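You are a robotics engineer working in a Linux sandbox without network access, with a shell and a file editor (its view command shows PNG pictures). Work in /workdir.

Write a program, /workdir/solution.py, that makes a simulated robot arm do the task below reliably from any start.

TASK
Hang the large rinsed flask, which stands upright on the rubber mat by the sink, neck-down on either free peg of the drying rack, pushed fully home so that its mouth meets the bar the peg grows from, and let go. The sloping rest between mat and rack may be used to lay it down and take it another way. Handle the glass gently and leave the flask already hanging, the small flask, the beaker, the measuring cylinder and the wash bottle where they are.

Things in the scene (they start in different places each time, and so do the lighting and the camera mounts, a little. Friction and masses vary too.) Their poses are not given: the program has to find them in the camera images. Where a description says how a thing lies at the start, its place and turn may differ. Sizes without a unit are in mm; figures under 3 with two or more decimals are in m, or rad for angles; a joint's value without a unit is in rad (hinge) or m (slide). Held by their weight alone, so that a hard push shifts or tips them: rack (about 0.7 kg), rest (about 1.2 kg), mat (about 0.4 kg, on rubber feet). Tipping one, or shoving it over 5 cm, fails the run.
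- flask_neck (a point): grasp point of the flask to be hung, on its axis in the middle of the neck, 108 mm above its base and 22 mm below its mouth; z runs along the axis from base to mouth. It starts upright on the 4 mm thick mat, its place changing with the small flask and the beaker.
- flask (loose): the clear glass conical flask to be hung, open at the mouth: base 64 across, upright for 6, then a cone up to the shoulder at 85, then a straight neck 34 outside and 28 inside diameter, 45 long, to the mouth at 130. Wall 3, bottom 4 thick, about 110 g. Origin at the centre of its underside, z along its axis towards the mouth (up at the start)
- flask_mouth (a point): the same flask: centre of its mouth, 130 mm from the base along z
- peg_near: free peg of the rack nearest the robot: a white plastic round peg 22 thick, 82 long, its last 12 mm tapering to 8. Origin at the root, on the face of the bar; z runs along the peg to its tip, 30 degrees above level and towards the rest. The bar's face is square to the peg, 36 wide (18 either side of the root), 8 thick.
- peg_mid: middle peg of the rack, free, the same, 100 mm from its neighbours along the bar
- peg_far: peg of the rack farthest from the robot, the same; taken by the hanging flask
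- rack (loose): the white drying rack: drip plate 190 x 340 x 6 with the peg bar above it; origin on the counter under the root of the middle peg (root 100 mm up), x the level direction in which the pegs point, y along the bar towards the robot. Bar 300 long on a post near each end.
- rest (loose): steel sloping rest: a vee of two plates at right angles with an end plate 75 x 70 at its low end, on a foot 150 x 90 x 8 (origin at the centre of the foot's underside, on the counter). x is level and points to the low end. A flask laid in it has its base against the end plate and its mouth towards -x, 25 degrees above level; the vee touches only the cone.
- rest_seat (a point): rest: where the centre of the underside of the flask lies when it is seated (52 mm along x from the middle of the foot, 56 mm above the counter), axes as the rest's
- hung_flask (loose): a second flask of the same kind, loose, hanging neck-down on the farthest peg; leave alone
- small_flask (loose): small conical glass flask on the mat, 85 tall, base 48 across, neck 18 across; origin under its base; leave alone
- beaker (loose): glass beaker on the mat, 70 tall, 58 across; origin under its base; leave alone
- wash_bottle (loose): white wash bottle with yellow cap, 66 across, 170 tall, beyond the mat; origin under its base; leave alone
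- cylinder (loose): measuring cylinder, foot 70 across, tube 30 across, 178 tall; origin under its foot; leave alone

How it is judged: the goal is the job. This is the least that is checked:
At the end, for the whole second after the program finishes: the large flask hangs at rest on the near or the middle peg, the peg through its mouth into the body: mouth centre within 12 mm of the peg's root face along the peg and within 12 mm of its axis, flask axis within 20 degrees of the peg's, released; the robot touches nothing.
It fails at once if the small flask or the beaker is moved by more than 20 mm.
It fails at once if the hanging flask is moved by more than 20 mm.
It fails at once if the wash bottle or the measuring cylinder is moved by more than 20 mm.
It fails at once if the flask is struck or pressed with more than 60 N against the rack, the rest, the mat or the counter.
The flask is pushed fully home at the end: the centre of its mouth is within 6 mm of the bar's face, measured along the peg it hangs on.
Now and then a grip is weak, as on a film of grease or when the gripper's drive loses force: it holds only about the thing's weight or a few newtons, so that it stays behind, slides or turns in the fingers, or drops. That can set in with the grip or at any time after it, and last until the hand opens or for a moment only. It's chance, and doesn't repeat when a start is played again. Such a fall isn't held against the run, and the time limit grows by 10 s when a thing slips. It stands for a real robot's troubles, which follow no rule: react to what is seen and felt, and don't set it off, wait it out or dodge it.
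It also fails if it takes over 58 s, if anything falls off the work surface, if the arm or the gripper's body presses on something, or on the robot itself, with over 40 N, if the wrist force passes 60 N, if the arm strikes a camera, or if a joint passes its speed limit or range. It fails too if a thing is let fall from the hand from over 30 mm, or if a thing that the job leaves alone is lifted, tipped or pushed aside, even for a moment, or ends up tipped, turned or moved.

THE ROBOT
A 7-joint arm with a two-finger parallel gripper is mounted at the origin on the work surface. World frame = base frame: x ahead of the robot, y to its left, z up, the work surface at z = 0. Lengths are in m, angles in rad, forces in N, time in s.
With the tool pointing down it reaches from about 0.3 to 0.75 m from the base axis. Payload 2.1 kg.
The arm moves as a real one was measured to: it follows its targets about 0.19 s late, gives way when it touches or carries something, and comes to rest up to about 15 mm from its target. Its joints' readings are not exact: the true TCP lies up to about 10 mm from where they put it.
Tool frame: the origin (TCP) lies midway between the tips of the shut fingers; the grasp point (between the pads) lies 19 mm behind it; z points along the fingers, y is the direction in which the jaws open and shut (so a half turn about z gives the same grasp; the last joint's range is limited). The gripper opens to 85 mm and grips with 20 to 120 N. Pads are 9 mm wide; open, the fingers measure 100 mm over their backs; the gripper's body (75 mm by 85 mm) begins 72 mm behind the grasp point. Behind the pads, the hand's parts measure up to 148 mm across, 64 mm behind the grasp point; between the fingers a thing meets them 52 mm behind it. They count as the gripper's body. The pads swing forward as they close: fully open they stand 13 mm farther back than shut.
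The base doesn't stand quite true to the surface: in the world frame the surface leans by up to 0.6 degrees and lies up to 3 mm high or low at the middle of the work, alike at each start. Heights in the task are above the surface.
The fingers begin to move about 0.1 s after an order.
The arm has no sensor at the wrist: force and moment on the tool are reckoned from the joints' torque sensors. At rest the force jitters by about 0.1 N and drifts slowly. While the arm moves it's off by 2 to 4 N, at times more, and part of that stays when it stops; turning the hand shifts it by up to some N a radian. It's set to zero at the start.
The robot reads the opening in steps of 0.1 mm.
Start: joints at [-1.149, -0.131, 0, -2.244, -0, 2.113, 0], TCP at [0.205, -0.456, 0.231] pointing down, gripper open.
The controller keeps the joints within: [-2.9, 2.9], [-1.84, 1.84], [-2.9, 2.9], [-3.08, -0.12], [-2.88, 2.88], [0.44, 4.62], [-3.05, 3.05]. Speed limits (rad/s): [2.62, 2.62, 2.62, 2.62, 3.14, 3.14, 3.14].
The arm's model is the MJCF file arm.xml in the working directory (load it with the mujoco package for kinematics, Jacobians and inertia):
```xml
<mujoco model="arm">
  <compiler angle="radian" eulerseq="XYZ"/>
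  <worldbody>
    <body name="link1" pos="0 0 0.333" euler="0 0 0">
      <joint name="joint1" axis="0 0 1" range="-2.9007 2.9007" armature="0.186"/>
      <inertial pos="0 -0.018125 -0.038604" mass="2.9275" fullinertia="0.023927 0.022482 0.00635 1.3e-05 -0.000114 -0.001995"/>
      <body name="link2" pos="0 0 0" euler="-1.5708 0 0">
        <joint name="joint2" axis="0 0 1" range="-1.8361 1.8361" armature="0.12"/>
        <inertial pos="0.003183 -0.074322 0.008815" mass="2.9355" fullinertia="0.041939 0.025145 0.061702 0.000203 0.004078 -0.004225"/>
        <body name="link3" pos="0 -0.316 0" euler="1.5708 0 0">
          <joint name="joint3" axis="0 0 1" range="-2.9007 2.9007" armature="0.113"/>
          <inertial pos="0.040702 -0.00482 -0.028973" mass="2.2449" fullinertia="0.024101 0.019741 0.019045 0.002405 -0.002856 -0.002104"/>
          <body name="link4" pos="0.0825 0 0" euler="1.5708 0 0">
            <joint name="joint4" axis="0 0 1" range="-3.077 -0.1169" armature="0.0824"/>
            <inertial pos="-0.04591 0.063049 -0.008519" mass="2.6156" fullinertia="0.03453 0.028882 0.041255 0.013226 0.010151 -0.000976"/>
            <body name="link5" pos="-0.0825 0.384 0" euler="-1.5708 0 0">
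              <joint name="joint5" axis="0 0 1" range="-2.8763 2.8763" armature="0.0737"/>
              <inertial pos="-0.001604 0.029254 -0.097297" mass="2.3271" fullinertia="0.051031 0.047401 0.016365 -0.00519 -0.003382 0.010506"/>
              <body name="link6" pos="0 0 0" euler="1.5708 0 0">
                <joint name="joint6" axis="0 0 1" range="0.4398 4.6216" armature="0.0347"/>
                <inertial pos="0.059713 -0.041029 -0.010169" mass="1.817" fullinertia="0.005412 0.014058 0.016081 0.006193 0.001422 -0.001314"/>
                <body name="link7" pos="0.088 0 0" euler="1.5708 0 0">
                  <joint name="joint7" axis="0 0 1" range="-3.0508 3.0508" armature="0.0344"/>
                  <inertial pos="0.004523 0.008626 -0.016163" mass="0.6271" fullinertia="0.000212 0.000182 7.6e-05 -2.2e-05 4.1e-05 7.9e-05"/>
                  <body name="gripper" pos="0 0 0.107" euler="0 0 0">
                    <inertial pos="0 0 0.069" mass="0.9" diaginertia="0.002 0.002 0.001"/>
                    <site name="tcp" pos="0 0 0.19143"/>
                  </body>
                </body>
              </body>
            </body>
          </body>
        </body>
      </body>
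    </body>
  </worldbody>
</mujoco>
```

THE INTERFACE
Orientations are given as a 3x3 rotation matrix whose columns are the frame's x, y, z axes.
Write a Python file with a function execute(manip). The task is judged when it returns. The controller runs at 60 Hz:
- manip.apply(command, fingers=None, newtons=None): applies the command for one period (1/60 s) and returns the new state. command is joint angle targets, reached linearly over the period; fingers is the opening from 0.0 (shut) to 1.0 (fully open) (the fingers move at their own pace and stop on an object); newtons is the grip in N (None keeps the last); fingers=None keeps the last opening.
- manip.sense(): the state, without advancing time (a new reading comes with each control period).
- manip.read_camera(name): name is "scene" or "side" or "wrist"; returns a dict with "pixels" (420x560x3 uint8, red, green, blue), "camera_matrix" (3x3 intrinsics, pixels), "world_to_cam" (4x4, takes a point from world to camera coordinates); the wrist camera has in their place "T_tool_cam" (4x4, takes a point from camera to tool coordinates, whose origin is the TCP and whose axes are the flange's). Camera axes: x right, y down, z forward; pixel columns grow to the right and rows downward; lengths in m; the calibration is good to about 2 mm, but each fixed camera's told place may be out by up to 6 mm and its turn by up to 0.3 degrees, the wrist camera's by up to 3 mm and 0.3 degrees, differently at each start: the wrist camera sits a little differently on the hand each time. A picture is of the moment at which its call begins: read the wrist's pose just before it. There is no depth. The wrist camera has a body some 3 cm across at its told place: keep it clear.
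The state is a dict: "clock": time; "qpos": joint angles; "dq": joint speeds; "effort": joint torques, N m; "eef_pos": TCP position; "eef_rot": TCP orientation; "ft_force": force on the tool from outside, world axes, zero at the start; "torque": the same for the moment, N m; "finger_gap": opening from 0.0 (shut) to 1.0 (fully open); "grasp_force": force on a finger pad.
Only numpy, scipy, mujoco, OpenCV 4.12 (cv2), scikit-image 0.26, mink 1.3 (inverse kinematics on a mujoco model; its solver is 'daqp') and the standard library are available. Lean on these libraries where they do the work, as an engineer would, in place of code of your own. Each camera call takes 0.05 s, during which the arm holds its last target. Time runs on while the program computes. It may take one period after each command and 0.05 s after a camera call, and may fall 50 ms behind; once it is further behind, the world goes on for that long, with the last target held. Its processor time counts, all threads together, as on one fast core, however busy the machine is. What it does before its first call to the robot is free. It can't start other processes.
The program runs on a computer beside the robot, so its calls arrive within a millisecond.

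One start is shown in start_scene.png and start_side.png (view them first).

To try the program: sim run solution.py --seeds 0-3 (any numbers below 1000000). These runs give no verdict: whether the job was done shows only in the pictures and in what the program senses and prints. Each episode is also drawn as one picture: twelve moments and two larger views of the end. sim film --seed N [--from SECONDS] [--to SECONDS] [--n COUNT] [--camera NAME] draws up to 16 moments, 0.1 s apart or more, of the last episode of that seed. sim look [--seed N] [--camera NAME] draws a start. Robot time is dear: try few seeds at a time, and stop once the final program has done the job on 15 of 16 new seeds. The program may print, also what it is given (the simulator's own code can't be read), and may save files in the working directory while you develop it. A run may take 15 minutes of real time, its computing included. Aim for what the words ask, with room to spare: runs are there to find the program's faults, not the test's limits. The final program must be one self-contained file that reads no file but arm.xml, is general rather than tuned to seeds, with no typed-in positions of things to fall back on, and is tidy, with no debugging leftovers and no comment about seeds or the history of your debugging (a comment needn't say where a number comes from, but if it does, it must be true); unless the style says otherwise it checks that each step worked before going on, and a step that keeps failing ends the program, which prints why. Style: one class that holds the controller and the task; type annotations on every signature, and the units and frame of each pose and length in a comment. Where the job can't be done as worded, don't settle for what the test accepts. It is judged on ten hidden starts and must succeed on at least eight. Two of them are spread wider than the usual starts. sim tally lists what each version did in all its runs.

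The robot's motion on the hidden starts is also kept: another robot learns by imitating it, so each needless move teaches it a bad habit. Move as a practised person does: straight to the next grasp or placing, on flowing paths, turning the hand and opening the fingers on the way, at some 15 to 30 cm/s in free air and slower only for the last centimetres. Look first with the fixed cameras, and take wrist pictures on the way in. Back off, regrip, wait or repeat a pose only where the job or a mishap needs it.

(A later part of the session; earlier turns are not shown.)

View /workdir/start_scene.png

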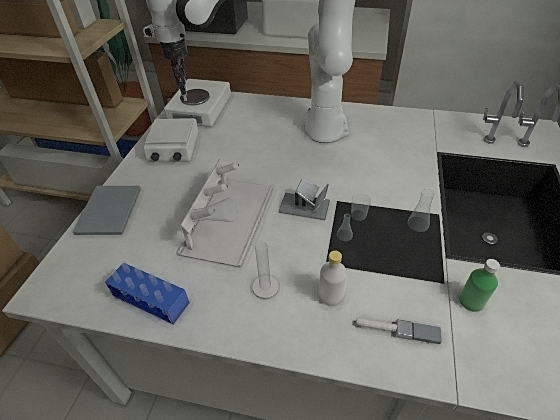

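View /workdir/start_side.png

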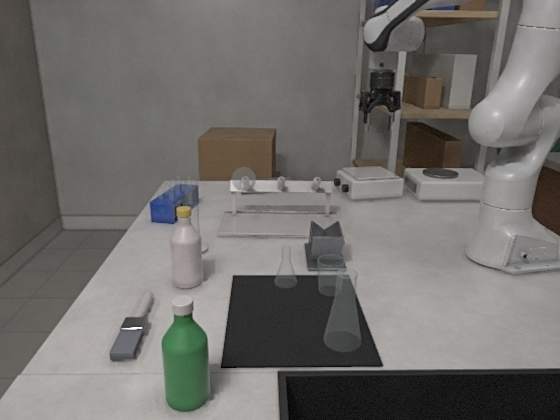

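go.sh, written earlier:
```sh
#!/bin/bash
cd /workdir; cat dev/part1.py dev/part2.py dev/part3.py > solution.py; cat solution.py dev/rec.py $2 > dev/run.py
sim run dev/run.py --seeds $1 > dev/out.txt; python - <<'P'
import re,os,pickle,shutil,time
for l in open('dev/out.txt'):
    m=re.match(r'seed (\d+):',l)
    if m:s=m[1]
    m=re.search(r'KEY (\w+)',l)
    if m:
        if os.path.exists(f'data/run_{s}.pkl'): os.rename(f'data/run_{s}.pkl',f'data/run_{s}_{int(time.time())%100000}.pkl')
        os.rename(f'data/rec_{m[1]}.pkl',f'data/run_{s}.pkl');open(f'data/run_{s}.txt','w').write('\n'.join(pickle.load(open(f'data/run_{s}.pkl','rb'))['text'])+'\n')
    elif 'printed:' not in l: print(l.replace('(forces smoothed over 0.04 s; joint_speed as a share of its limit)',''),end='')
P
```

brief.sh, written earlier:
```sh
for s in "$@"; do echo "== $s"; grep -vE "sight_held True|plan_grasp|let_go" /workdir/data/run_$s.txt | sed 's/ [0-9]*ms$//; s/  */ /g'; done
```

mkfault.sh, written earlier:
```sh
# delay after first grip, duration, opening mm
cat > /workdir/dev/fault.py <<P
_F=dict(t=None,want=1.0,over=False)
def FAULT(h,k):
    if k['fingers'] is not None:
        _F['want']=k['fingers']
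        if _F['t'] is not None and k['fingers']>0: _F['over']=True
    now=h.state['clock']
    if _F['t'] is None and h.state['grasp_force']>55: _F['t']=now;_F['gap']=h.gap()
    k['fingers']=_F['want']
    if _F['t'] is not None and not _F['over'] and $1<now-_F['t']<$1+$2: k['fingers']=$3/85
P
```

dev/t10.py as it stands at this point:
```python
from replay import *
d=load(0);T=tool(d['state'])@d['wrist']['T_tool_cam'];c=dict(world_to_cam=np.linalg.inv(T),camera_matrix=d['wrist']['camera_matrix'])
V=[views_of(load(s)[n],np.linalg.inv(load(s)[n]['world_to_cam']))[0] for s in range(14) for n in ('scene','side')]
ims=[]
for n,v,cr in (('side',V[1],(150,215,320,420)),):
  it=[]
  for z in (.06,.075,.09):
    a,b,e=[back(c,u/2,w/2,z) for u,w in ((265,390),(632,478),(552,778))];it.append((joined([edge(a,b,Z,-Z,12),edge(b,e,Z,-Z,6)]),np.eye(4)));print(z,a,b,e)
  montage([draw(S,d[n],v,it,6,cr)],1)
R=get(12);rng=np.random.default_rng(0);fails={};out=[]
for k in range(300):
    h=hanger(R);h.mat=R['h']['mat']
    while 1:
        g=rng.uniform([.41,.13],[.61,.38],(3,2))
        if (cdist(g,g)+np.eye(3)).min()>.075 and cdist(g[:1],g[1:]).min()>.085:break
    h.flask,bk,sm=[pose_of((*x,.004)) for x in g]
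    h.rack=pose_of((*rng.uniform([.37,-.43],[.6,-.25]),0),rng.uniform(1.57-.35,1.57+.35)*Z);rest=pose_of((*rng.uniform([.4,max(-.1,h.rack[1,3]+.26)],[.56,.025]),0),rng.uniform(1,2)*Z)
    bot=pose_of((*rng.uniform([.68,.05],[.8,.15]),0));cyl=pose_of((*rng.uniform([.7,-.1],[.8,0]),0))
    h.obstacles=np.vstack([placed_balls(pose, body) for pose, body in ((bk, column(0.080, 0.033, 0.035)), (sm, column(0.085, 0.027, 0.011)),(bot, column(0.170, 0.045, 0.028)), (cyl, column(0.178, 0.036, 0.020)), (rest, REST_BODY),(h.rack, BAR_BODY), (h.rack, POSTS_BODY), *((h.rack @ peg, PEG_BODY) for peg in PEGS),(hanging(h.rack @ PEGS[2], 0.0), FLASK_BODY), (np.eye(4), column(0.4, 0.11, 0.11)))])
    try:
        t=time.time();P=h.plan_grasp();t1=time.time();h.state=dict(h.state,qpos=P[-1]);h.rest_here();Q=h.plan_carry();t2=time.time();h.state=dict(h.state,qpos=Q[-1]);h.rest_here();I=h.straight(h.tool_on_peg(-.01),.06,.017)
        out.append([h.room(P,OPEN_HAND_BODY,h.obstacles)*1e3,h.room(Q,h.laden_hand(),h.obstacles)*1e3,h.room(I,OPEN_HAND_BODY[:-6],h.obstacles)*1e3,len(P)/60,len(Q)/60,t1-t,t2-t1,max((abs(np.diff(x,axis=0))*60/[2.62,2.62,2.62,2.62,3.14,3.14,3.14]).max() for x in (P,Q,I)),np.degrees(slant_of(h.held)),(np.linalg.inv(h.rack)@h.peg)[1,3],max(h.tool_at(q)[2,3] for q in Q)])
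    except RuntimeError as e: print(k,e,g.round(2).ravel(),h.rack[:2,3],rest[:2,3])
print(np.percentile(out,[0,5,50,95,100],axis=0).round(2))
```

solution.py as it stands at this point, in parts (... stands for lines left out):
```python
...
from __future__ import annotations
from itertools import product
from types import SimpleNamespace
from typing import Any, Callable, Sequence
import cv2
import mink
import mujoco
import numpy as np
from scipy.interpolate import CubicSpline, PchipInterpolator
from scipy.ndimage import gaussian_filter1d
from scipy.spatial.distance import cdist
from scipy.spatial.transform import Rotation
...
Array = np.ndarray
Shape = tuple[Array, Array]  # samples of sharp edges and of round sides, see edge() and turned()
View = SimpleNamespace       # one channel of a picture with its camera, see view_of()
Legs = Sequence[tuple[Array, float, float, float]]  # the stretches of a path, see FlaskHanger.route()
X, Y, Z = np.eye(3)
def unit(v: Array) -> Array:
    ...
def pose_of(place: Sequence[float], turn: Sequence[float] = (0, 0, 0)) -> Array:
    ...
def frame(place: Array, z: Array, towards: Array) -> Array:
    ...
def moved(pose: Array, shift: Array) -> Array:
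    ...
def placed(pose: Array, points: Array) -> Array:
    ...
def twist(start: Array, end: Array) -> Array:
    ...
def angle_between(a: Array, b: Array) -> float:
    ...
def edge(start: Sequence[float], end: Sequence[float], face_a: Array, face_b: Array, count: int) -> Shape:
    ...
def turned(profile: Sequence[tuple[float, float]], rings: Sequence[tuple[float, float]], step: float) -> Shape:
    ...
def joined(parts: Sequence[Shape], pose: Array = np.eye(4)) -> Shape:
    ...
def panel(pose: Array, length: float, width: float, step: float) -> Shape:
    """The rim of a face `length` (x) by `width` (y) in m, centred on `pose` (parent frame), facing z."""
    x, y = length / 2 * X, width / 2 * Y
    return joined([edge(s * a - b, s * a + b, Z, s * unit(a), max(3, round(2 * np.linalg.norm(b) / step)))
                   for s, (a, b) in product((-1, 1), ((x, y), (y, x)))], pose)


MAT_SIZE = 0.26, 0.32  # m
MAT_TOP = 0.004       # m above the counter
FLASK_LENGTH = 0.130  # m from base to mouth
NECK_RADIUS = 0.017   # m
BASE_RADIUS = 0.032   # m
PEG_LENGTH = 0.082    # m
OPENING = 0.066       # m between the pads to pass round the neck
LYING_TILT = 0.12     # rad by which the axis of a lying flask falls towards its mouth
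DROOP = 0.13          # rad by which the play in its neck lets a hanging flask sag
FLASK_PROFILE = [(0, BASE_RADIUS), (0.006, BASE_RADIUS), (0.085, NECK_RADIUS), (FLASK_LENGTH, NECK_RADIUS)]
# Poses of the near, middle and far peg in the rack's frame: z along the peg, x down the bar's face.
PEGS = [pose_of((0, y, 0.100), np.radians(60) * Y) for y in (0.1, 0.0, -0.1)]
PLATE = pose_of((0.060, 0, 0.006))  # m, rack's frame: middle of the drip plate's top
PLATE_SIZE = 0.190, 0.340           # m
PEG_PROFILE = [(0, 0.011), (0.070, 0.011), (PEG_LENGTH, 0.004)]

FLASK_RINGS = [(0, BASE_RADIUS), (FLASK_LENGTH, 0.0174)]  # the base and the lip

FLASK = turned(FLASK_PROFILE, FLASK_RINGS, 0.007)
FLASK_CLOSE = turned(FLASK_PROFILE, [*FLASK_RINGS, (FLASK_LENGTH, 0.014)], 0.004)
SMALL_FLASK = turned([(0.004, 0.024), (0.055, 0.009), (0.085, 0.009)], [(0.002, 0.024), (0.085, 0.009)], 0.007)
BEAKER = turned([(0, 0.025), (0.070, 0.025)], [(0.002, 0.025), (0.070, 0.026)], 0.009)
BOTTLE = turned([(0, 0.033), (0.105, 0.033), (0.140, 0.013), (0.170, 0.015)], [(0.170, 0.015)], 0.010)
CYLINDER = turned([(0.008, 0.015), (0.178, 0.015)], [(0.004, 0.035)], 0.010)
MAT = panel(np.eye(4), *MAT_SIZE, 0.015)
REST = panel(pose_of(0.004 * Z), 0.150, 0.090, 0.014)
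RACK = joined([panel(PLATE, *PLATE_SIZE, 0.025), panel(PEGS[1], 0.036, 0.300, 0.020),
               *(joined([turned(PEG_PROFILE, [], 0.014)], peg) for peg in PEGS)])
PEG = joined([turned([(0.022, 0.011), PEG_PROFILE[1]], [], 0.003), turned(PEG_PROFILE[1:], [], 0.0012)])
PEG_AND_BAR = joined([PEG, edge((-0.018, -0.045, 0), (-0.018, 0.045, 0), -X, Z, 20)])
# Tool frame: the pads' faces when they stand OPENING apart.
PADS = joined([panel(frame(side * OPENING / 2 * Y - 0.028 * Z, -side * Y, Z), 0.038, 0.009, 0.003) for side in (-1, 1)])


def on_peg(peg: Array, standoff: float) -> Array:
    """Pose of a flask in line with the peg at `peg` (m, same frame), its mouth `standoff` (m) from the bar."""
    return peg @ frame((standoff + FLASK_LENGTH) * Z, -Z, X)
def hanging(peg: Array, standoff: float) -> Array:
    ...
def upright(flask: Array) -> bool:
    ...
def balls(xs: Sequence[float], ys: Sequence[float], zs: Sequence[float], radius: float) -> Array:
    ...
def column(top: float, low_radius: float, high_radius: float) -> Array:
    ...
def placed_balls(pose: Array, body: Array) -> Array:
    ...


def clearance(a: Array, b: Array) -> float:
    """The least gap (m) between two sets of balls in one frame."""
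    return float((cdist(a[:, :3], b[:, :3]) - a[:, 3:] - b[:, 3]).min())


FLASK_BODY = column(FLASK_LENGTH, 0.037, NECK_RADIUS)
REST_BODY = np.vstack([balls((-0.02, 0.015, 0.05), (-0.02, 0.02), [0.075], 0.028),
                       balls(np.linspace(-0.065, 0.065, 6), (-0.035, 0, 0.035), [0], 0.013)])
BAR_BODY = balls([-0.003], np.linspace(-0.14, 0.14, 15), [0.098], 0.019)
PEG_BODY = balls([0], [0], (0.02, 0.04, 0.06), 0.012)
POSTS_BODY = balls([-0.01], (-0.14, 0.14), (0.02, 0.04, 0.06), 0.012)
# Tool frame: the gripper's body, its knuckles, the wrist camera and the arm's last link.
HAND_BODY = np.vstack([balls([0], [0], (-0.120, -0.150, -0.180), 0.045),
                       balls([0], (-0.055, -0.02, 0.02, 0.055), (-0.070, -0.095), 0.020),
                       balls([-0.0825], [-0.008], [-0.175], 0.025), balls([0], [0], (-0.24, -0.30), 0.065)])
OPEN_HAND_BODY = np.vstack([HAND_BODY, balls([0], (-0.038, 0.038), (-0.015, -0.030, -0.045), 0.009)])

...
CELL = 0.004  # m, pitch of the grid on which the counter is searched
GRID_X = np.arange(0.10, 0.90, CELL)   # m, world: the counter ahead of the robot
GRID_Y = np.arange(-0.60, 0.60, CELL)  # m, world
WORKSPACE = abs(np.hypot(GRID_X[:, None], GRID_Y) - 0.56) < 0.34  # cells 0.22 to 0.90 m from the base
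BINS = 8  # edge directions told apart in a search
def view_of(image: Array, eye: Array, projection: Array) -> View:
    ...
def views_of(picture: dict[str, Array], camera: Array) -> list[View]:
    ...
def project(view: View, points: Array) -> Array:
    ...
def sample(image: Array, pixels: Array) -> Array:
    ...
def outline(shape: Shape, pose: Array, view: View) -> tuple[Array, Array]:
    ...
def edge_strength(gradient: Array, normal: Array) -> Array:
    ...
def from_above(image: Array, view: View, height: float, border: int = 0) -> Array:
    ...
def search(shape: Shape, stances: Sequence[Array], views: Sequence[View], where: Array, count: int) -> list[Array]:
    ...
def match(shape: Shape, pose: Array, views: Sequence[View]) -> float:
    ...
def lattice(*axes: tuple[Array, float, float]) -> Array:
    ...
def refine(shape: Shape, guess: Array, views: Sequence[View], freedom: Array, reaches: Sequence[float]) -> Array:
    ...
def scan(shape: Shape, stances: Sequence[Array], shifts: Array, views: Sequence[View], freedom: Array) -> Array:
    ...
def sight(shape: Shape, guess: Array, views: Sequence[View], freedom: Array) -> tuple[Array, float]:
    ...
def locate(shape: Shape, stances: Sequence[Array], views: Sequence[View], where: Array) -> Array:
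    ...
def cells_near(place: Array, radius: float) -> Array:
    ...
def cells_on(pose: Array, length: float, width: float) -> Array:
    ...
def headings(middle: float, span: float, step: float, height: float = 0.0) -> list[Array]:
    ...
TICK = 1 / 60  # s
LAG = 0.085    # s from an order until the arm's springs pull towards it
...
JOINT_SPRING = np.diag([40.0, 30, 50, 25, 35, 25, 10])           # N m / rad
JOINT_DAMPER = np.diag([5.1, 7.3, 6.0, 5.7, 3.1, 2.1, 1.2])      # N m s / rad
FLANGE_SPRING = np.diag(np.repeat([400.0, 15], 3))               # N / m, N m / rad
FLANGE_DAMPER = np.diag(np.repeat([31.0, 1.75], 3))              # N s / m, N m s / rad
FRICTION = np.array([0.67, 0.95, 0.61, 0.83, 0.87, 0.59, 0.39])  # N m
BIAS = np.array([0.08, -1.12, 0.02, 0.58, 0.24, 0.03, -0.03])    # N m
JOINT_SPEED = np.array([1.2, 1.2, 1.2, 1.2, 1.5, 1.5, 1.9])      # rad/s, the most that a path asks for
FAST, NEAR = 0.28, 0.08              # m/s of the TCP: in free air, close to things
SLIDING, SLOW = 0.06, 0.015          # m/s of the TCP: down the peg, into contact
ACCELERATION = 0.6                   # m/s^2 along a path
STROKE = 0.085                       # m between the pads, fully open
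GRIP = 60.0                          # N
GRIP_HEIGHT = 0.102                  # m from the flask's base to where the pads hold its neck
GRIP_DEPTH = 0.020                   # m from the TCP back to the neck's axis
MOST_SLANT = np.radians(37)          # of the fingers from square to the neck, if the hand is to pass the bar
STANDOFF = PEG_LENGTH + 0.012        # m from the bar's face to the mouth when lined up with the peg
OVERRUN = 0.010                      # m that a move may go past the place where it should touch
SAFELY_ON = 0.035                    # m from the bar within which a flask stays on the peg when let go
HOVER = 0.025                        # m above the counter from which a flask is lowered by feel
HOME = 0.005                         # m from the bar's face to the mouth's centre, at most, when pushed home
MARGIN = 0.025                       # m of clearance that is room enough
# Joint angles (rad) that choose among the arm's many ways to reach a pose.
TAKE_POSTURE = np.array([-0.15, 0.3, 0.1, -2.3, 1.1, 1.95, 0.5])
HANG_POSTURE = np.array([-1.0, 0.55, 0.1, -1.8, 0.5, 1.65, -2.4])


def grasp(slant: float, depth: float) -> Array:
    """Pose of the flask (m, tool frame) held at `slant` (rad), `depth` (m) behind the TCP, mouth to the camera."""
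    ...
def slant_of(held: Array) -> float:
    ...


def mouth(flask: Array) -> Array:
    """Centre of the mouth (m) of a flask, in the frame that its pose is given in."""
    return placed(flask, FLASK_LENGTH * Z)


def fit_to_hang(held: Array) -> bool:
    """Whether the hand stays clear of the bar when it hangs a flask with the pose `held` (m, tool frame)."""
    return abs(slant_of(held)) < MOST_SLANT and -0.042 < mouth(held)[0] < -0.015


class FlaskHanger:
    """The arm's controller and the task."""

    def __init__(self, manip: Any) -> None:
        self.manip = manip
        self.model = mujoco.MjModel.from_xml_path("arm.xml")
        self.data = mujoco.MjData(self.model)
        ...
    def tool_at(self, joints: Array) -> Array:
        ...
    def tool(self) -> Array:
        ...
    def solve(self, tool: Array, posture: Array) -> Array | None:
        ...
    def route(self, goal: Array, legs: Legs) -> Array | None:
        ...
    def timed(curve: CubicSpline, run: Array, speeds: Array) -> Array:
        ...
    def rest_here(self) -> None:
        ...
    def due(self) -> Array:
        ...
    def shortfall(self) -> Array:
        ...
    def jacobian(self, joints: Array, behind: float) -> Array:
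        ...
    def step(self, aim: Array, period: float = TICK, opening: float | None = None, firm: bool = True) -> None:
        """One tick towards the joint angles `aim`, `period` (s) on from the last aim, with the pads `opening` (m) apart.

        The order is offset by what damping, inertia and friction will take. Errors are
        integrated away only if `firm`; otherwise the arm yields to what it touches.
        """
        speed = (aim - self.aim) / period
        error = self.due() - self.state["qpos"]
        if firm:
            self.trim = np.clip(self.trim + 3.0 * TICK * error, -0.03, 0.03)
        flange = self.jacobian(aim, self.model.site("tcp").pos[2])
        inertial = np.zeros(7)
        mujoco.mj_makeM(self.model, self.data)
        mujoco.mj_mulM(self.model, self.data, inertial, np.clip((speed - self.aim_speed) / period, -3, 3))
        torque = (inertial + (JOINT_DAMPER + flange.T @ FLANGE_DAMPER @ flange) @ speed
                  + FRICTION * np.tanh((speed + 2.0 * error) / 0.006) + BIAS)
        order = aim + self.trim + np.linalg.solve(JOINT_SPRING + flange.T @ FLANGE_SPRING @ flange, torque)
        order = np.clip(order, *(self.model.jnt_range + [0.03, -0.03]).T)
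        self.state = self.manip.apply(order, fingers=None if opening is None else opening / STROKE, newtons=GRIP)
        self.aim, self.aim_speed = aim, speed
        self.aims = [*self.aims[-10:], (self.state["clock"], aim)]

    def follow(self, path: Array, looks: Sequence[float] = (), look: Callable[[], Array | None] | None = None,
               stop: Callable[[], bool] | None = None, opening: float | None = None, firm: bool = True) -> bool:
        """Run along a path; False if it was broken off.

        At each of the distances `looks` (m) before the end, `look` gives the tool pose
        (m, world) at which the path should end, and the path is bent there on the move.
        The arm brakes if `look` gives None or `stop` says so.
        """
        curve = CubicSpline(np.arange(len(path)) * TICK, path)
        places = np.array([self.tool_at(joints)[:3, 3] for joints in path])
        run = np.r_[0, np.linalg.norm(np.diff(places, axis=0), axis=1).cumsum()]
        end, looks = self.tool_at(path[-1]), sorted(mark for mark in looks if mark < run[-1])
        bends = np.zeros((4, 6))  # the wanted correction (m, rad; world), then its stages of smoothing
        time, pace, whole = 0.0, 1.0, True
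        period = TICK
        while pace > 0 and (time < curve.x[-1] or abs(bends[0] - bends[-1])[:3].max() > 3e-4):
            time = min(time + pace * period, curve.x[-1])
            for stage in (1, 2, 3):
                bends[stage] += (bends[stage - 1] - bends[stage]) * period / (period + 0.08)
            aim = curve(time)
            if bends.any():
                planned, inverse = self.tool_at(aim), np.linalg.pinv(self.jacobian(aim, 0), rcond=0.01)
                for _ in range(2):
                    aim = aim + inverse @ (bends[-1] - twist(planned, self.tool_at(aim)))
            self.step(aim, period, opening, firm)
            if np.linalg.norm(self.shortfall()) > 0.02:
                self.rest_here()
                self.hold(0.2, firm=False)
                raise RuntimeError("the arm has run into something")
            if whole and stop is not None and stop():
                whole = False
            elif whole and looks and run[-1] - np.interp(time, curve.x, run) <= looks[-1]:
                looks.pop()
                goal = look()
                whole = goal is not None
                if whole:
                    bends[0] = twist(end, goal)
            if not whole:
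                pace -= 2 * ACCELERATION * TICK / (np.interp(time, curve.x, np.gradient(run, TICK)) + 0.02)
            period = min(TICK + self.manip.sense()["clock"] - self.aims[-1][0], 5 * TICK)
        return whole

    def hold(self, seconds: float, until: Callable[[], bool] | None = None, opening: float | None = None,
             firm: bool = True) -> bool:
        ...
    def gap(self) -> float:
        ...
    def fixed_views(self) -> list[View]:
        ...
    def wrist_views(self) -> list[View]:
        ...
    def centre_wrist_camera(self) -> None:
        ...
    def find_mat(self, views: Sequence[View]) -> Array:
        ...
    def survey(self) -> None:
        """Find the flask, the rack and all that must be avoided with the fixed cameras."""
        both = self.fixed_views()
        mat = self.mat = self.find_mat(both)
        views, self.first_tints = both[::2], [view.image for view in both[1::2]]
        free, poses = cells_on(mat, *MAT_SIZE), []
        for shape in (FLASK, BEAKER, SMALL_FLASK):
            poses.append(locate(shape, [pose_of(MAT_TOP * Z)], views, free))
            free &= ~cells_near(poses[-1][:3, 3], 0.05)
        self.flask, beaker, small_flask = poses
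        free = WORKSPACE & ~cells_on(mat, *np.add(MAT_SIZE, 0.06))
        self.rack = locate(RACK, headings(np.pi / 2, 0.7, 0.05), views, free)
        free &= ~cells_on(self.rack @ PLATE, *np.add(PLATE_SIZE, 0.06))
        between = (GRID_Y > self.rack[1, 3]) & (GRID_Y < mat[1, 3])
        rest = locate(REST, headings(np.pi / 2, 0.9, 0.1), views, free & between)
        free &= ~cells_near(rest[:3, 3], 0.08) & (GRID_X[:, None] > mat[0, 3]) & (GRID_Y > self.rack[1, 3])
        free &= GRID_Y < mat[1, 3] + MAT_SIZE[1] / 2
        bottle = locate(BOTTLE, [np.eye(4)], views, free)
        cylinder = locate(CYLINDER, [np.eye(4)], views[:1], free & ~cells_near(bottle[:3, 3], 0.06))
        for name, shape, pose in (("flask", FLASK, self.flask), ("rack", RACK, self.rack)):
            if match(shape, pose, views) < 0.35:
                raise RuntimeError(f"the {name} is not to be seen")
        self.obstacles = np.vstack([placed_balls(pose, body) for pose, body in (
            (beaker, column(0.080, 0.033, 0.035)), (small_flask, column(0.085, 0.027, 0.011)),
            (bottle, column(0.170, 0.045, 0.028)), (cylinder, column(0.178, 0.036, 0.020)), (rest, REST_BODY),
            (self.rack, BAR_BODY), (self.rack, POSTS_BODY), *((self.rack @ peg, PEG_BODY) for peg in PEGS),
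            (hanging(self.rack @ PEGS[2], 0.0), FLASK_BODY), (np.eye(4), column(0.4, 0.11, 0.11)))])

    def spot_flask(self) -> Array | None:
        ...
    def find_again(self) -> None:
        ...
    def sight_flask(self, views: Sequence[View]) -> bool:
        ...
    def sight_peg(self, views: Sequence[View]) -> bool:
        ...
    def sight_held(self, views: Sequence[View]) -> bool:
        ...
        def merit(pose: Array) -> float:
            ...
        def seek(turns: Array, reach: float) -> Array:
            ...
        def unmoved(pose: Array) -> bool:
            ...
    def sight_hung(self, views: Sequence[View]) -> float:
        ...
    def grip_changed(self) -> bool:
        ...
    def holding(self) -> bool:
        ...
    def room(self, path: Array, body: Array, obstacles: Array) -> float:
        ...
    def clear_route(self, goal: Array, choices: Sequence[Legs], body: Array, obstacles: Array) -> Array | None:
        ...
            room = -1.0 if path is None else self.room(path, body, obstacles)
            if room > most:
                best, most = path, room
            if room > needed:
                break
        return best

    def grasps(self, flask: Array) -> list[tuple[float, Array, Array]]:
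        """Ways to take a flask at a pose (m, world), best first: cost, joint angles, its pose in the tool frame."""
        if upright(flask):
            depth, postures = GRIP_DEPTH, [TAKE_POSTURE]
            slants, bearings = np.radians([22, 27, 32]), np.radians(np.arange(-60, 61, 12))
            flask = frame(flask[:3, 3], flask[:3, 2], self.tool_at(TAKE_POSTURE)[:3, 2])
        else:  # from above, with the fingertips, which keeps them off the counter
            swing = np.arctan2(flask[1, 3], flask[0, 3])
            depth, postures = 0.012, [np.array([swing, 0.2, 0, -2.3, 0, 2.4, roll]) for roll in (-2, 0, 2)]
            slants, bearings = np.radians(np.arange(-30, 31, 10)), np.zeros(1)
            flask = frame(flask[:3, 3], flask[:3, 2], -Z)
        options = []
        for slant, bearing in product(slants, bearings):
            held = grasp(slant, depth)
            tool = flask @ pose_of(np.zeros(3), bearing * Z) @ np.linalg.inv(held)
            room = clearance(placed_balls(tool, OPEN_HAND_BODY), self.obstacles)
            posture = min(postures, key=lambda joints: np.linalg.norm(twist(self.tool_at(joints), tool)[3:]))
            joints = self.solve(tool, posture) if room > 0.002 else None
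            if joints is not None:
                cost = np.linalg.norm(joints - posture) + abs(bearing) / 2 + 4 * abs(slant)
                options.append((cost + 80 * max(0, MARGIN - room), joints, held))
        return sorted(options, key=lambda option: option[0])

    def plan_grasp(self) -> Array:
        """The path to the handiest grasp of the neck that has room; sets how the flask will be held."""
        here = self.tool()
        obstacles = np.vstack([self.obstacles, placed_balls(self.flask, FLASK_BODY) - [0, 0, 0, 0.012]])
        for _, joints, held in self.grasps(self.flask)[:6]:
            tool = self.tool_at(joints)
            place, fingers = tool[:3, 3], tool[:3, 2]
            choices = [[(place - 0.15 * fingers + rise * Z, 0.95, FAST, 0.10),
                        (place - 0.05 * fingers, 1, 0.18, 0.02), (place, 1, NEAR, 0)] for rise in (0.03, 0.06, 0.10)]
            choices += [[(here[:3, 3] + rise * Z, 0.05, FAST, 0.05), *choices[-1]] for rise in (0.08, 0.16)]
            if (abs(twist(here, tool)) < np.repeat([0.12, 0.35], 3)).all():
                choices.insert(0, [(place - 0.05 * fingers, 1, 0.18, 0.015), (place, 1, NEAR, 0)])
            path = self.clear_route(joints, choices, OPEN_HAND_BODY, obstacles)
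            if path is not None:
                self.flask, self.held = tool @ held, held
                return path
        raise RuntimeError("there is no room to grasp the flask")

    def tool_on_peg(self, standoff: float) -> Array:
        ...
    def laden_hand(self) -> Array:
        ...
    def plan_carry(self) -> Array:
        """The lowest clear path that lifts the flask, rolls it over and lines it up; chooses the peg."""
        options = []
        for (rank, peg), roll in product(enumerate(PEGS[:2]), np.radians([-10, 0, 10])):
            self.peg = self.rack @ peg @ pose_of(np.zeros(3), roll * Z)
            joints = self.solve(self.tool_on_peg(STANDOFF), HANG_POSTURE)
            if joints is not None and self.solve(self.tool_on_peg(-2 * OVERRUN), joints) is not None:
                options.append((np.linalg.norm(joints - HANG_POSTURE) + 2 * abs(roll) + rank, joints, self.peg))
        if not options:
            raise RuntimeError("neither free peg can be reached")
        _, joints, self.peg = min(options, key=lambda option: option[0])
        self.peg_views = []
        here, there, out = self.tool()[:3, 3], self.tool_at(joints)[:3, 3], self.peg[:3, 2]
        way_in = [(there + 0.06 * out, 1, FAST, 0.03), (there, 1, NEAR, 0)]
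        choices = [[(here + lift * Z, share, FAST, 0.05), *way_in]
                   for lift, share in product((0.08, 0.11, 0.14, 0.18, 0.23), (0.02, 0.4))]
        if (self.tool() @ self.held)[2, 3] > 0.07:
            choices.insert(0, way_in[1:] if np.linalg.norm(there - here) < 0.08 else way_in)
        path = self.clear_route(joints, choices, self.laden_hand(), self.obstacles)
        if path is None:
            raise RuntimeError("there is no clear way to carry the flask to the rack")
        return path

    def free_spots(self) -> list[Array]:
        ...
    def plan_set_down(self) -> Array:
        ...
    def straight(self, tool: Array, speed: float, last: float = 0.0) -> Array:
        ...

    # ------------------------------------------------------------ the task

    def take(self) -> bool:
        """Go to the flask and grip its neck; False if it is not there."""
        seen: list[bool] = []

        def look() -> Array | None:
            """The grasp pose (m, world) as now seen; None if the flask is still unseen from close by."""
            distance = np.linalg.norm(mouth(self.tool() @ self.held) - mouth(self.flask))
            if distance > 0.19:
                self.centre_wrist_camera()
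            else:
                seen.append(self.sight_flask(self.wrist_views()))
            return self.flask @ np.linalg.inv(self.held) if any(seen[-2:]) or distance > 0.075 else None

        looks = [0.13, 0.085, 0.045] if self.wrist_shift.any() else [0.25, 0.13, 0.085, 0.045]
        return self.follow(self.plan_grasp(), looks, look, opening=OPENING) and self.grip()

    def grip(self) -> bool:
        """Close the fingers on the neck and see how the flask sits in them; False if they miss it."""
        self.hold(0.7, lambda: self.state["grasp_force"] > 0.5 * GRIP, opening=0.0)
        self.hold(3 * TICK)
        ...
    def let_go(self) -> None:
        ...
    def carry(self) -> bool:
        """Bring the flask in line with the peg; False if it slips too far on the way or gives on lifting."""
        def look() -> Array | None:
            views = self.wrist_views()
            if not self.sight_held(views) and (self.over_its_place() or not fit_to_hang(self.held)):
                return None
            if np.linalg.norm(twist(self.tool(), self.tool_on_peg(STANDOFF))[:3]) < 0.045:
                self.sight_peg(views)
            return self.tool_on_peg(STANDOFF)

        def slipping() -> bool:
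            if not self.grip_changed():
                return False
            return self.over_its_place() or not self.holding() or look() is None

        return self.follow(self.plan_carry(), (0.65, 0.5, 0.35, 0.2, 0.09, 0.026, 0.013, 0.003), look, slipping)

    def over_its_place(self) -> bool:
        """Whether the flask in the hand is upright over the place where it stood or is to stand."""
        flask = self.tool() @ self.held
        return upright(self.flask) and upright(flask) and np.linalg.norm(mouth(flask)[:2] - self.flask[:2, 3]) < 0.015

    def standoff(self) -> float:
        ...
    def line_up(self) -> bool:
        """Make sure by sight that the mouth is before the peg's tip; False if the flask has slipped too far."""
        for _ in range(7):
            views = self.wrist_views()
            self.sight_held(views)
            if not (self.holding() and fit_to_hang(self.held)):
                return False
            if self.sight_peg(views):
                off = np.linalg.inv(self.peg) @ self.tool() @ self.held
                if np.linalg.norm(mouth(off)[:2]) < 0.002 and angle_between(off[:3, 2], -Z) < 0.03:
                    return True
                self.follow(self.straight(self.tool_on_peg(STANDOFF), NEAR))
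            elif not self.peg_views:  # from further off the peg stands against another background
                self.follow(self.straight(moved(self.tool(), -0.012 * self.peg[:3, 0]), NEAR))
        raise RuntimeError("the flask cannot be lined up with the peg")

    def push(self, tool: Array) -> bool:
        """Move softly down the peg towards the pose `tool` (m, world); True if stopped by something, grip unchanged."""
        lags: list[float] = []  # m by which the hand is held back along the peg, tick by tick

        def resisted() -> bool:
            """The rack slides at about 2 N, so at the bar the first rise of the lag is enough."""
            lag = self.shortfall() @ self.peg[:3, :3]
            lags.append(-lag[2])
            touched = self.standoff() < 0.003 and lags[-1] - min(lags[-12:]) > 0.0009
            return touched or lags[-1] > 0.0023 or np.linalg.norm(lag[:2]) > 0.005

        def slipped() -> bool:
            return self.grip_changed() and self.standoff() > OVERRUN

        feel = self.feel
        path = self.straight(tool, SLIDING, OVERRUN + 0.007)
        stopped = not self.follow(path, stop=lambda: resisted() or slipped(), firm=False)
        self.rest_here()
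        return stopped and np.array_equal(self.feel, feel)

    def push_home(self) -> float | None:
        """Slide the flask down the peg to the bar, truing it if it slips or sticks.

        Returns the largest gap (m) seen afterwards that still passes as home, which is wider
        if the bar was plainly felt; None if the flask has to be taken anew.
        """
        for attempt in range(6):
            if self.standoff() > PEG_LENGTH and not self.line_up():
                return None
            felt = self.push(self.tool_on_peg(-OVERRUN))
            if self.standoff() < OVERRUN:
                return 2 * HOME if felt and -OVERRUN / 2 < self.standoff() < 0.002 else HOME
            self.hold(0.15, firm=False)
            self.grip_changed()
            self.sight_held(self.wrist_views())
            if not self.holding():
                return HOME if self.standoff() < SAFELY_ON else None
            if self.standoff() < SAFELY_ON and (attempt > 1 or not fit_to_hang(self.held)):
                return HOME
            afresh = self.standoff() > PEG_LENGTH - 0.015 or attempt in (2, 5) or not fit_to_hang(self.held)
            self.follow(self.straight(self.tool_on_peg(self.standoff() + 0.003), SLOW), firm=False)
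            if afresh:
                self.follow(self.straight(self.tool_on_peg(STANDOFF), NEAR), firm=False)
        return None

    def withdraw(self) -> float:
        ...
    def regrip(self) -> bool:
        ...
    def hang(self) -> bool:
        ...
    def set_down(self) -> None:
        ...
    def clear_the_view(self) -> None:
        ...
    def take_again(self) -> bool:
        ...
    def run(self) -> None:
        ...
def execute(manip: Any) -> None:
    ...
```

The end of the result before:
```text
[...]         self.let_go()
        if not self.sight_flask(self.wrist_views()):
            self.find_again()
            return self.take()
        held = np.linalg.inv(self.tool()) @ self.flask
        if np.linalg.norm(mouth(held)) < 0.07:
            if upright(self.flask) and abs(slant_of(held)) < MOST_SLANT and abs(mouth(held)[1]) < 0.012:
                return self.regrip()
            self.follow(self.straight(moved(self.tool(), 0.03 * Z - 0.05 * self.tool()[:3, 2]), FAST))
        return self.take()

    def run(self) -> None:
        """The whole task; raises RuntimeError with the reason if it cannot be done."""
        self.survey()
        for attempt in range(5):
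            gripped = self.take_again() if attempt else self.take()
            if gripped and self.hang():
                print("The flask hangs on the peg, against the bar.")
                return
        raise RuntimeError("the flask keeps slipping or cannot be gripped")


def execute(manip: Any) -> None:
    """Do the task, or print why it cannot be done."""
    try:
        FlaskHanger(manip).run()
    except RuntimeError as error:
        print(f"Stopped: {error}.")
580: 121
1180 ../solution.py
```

```bash
cd /workdir/dev; python - <<'E'
def between(s,a,b,new): i=s.index(a);j=s.index(b,i);return s[:i]+new+s[j:]
def rep(s,a,b): assert a in s,a;return s.replace(a,b)
s=open('part3.py').read()
s=between(s,"    def grasps","    def plan_grasp",'''    def best_peg(self, held: Array) -> tuple[Array, Array] | None:
        """How to hang a flask with the pose `held` (m, tool frame), or None if no peg is within easy reach.

        Gives the peg's pose (m, world), rolled so that the hand comes from its -x side,
        and the joint angles that line the flask up with it.
        """
        for peg, roll in product(PEGS[:2], np.radians([0, -10, 10, -20, 20, -30, 30])):
            peg = self.rack @ peg @ pose_of(np.zeros(3), roll * Z)
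            before, home, beyond = (on_peg(peg, gap) @ np.linalg.inv(held) for gap in (STANDOFF, 0, -2 * OVERRUN))
            if clearance(placed_balls(home, HAND_BODY), self.obstacles) < -0.003:  # the balls are oversize
                continue
            joints = self.solve(before, HANG_POSTURE)
            farthest = None if joints is None else self.solve(beyond, joints)
            if farthest is not None and farthest[3] < STRAIGHTEST_ELBOW:
                return peg, joints
        return None

    def grasps(self, flask: Array) -> list[tuple[float, Array, Array]]:
        """Ways to take a flask at a pose (m, world), best first: cost, joint angles, its pose in the tool frame."""
        if upright(flask):
            depth, postures = GRIP_DEPTH, [TAKE_POSTURE]
            slants, bearings = np.radians([22, 27, 32, 17, 12]), np.radians(np.arange(-60, 61, 12))
            flask = frame(flask[:3, 3], flask[:3, 2], self.tool_at(TAKE_POSTURE)[:3, 2])
        else:  # from above, only 0.012 m deep, which keeps the fingertips off the counter
            swing = np.arctan2(flask[1, 3], flask[0, 3])
            depth, postures = 0.012, [np.array([swing, 0.2, 0, -2.3, 0, 2.4, roll]) for roll in (-2, 0, 2)]
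            slants, bearings = np.radians([0, 10, -10, 20, -20, 30, -30]), np.zeros(1)
            flask = frame(flask[:3, 3], flask[:3, 2], -Z)
        holds = [held for held in (grasp(slant, depth) for slant in slants) if self.best_peg(held)]
        options = []
        for (rank, held), bearing in product(enumerate(holds), bearings):
            tool = flask @ pose_of(np.zeros(3), bearing * Z) @ np.linalg.inv(held)
            room = clearance(placed_balls(tool, OPEN_HAND_BODY), self.obstacles)
            posture = min(postures, key=lambda joints: np.linalg.norm(twist(self.tool_at(joints), tool)[3:]))
            joints = self.solve(tool, posture) if room > 0.002 else None
            if joints is not None:
                cost = np.linalg.norm(joints - posture) + abs(bearing) / 2 + rank / 3 + 80 * max(0, MARGIN - room)
                options.append((cost, joints, held))
        return sorted(options, key=lambda option: option[0])

''')
s=between(s,"        options = []\n        for (rank, peg), roll","        self.peg_views = []",'''        choice = self.best_peg(self.held)
        if choice is None:
            raise RuntimeError("neither free peg can be reached")
        self.peg, joints = choice
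''')
s=rep(s,"holds = [held for held in (grasp(slant, depth) for slant in slants) if self.best_peg(held)]","holds = [grasp(slant, depth) for slant in slants if self.best_peg(grasp(slant + 0.04, depth))]")
s=rep(s,"there is no room to grasp the flask","no grasp of the flask has room and reaches a peg")
s=rep(s,'''        looks = [0.13, 0.085, 0.045] if self.wrist_shift.any() else [0.25, 0.13, 0.085, 0.045]
''','''        looks = (0.13, 0.085, 0.045) if self.wrist_shift.any() else (0.25, 0.13, 0.085, 0.045)  # m to go
''')
s=rep(s,'''        return self.follow(self.plan_carry(), (0.65, 0.5, 0.35, 0.2, 0.09, 0.026, 0.013, 0.003), look, slipping)''','''        looks = (0.65, 0.5, 0.35, 0.2, 0.09, 0.026, 0.013, 0.003)  # m to go
        return self.follow(self.plan_carry(), looks, look, slipping)''')
s=rep(s,'''        def look() -> Array | None:
            views''','''        def look() -> Array | None:
            """The tool pose (m, world) before the peg as now seen; None if the flask cannot be hung as it is held."""
            views''')
s=rep(s,'''        def slipping() -> bool:
''','''        def slipping() -> bool:
            """Whether the grip is felt to give, and the flask is best put back, is gone or has turned too far."""
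''')
s=rep(s,'''        def slipped() -> bool:
''','''        def slipped() -> bool:
            """Whether the grip gives while the flask could still wedge on the peg."""
''')
s=rep(s,"The rack slides at about 2 N","The rack can slide at about 2 N")
s=rep(s,'''    def push(self, tool: Array) -> bool:
        """Move softly down the peg towards the pose `tool` (m, world); True if stopped by something, grip unchanged."""''','''    def push(self) -> bool:
        """Move the flask softly down the peg; True if something stopped it and the grip held."""''')
s=rep(s,"self.straight(tool, SLIDING,","self.straight(self.tool_on_peg(-OVERRUN), SLIDING,");s=rep(s,"self.push(self.tool_on_peg(-OVERRUN))","self.push()")
s=rep(s,'''    def over_its_place''','''    def fit_to_hang(self) -> bool:
        """Whether the flask is so held that the hand can push it home and stay clear of the bar."""
        if not (self.holding() and abs(slant_of(self.held)) < MOST_SLANT and -0.042 < mouth(self.held)[0] < -0.015):
            return False
        return self.solve(self.tool_on_peg(-OVERRUN), HANG_POSTURE) is not None

    def over_its_place''').replace("not (self.holding() and fit_to_hang(self.held))","not self.fit_to_hang()").replace("fit_to_hang(self.held)","self.fit_to_hang()")
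s=rep(s,"(hanging(self.rack @ PEGS[2], 0.0), FLASK_BODY), (np.eye(4), column(0.4, 0.11, 0.11)))])","(hanging(self.rack @ PEGS[2], 0.0), FLASK_BODY), (np.eye(4), BASE_BODY))])")
s=rep(s,'''            (beaker, column(0.080, 0.033, 0.035)), (small_flask, column(0.085, 0.027, 0.011)),
            (bottle, column(0.170, 0.045, 0.028)), (cylinder, column(0.178, 0.036, 0.020)), (rest, REST_BODY),
''','''            (beaker, BEAKER_BODY), (small_flask, SMALL_FLASK_BODY),
            (bottle, BOTTLE_BODY), (cylinder, CYLINDER_BODY), (rest, REST_BODY),
''')
s=rep(s,'''        obstacles = np.vstack([self.obstacles, placed_balls(self.flask, FLASK_BODY) - [0, 0, 0, 0.012]])
''','''        slimmed = placed_balls(self.flask, FLASK_BODY) - [0, 0, 0, 0.012]  # m, world: the fingers must pass close
        obstacles = np.vstack([self.obstacles, slimmed])
''')
open('part3.py','w').write(s)
s=open('part2.py').read()
s=between(s,"def fit_to_hang","class Flask","")
s=rep(s,"# Joint angles (rad) that choose","STRAIGHTEST_ELBOW = -0.9             # rad, joint 4\n# Joint angles (rad) that choose")
s=rep(s,"shortfall()) > 0.02:","shortfall()) > 0.03:")
s=rep(s,'''        time, pace, whole = 0.0, 1.0, True
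        period = TICK
        while pace > 0 and (time < curve.x[-1] or abs(bends[0] - bends[-1])[:3].max() > 3e-4):''','''        easing = np.repeat([0.08, 0.13], 3)  # s for each stage
        settled = np.repeat([3e-4, 6e-3], 3)  # m, rad
        time, period, pace, whole = 0.0, TICK, 1.0, True
        while pace > 0 and (time < curve.x[-1] or (abs(bends[0] - bends[-1]) > settled).any()):''')
s=rep(s,"(period + 0.08)","(period + easing)")
s=rep(s,"One tick towards the joint angles `aim`, `period` (s) on from the last aim, with the pads `opening` (m) apart.","One tick towards the joint angles `aim`, `period` (s) after the last aim, the pads going to `opening` (m).")
open('part2.py','w').write(s)
s=open('part1.py').read()
s=rep(s,"REST_BODY =","""SMALL_FLASK_BODY = column(0.085, 0.027, 0.011)
BEAKER_BODY = column(0.080, 0.033, 0.035)
BOTTLE_BODY = column(0.170, 0.045, 0.028)
CYLINDER_BODY = column(0.178, 0.036, 0.020)
BASE_BODY = column(0.4, 0.11, 0.11)  # the robot's own
REST_BODY =""")
s=rep(s,"FLASK_BODY = column(FLASK_L","# Bodies to keep clear of (m, each in its own frame; the bar and the posts in the rack's).\nFLASK_BODY = column(FLASK_L")
s=rep(s,"\nFLASK = turned","\n# Outlines to look for (m, each in its own frame).\nFLASK = turned")
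s=between(s,"MAT_SIZE =","# Poses of the near",'''MAT_SIZE = 0.26, 0.32  # m along its x and y
MAT_TOP = 0.004        # m above the counter
FLASK_LENGTH = 0.130   # m from base to mouth
NECK_RADIUS = 0.017    # m
BASE_RADIUS = 0.032    # m
PEG_LENGTH = 0.082     # m
OPENING = 0.066        # m between the pads to pass round the neck
LYING_TILT = 0.12      # rad by which the axis of a lying flask falls towards its mouth
DROOP = 0.13           # rad by which the play in its neck lets a hanging flask sag
# Heights along the thing's own z axis, and radii (m).
FLASK_PROFILE = [(0, BASE_RADIUS), (0.006, BASE_RADIUS), (0.085, NECK_RADIUS), (FLASK_LENGTH, NECK_RADIUS)]
FLASK_RINGS = [(0, BASE_RADIUS), (FLASK_LENGTH, 0.0174)]  # the base and the lip
PEG_PROFILE = [(0, 0.011), (0.070, 0.011), (PEG_LENGTH, 0.004)]
''')
i=s.index("PLATE_SIZE =");s=s[:i]+between(s[i:],"PEG_PROFILE =","\n# Outlines","")
s=s.replace("# Tool frame: the","# In m, tool frame: the").replace("# Poses of the near, middle and far peg in the rack's frame","# Poses (m, rack's frame) of the near, middle and far peg")
open('part1.py','w').write(s)
E
cat part?.py > ../solution.py; sed -i 's/,max(h.tool_at(q)\[2,3\] for q in Q)\]/,min((h.tool_at(q),h.data.xpos[6,2])[1] for q in P),I[-1,3]]/' t10.py; OMP_NUM_THREADS=1 python t10.py | tail -n +4; awk 'length>120{print FNR": "length}' ../solution.py;  bash mkfault.sh 2.6 30 32.8; ./go.sh 6 dev/fault.py; bash mkfault.sh 1.4 30 32.8; ./go.sh 18 dev/fault.py;bash brief.sh 6 18 | grep -vE "sight_peg|survey|#[234] |take True"; sim tally | tail -3 | cut -c1-170
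```

```text
[[ 9.07 -0.57 -1.7   3.7   3.03  0.03  0.01  0.61 12.    0.1   0.25 -2.33]
 [15.   15.    3.6   3.85  3.18  0.04  0.01  0.61 22.    0.1   0.27 -2.11]
 [27.07 16.89  7.68  4.32  3.65  0.05  0.02  0.61 22.    0.1   0.28 -1.6 ]
 [47.27 16.91  7.68  4.68  4.03  0.07  0.04  0.62 32.    0.1   0.32 -1.05]
 [73.01 16.93  7.68  4.82  4.37  0.11  0.15  0.62 32.    0.1   0.32 -0.99]]
seed 6: ran (23.42 s, 0.53 s of it while the program computed)
  peaks : {'wrist_N': 5.93, 'joint_speed': 0.64}
    The flask hangs on the peg, against the bar.
1 run
seed 18: ran (13.3 s, 0.33 s of it while the program computed)
  peaks : {'wrist_N': 2.45, 'joint_speed': 0.64}
    The flask hangs on the peg, against the bar.
1 run
== 6
4.12 #5 sight_flask True [501.9 287.6 8.9] [-0.1 0.4 57.3] 0.82
5.28 #6 grip True 30.3 63 [-27.8 0.1 -29.6] [21.7 0.5]
5.28 #6 plan_carry [ 375.7 -321. 140.8] [83.9]
8.06 #13 sight_held False [-24.1 -0.2 -36.2] [37.6 0.3] 0.45
8.19 #13 carry False [ -4.2 -0.2 156.8]
8.19 #14 sight_held False [ -7.4 -0.4 -52.8] [90.5 0.1] 0.59
8.19 #14 plan_set_down 
9.60 #15 sight_held False [ -1.8 -0.3 -45.6] [105.8 -0.1] 0.68
10.12 #15 set_down None
10.35 #16 sight_flask True [ 452.6 -199.9 6.5] [-0.8 0.3 57.3] 0.74
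12.77 #17 sight_flask True [ 444. -200.5 2.4] [-0.3 -0.2 57.3] 0.74
13.32 #18 sight_flask True [ 444.5 -198.1 1.8] [-0.1 -0.4 57.3] 0.77
13.63 #19 sight_flask True [ 445.8 -197.9 2. ] [-0. -0.4 57.3] 0.75
14.77 #20 grip True 30.8 60 [-26.5 0. -32. ] [26.8 0.2]
14.77 #20 take_again True
14.77 #20 plan_carry [ 375.7 -321. 140.8] [83.9]
18.35 #24 carry True [ 0.3 -0.1 94.3]
18.35 #25 line_up True
20.85 #25 push True [-0.5 -0.1 -3.2]
20.85 #25 push_home 10.0
22.02 #26 withdraw 3.9
== 18
3.68 #5 sight_flask True [546.9 148.7 6.9] [ 0.2 0.2 57.3] 0.67
4.83 #6 grip True 30.8 60 [-27.5 0.4 -29.8] [21.4 0.5]
4.83 #6 plan_carry [ 329.5 -241.9 139.4] [83.1]
7.25 #11 sight_held False [-26.4 0.3 -31.8] [25.8 0.5] 0.38
8.55 #14 carry True [ 0. -0.1 94.6]
8.55 #15 line_up True
10.82 #15 push True [ 0.4 -0.2 0.2]
10.82 #15 push_home 10.0
11.95 #16 withdraw 0.4
version 18, dev/run.py: 1 runs, on seeds 6; peak wrist force 6 N, highest fall 2 mm, largest shift of a thing to be left alone 0 mm
version 19, dev/run.py: 1 runs, on seeds 18; peak wrist force 2 N, highest fall 3 mm, largest shift of a thing to be left alone 0 mm
The program as it stands hasn't run.
```

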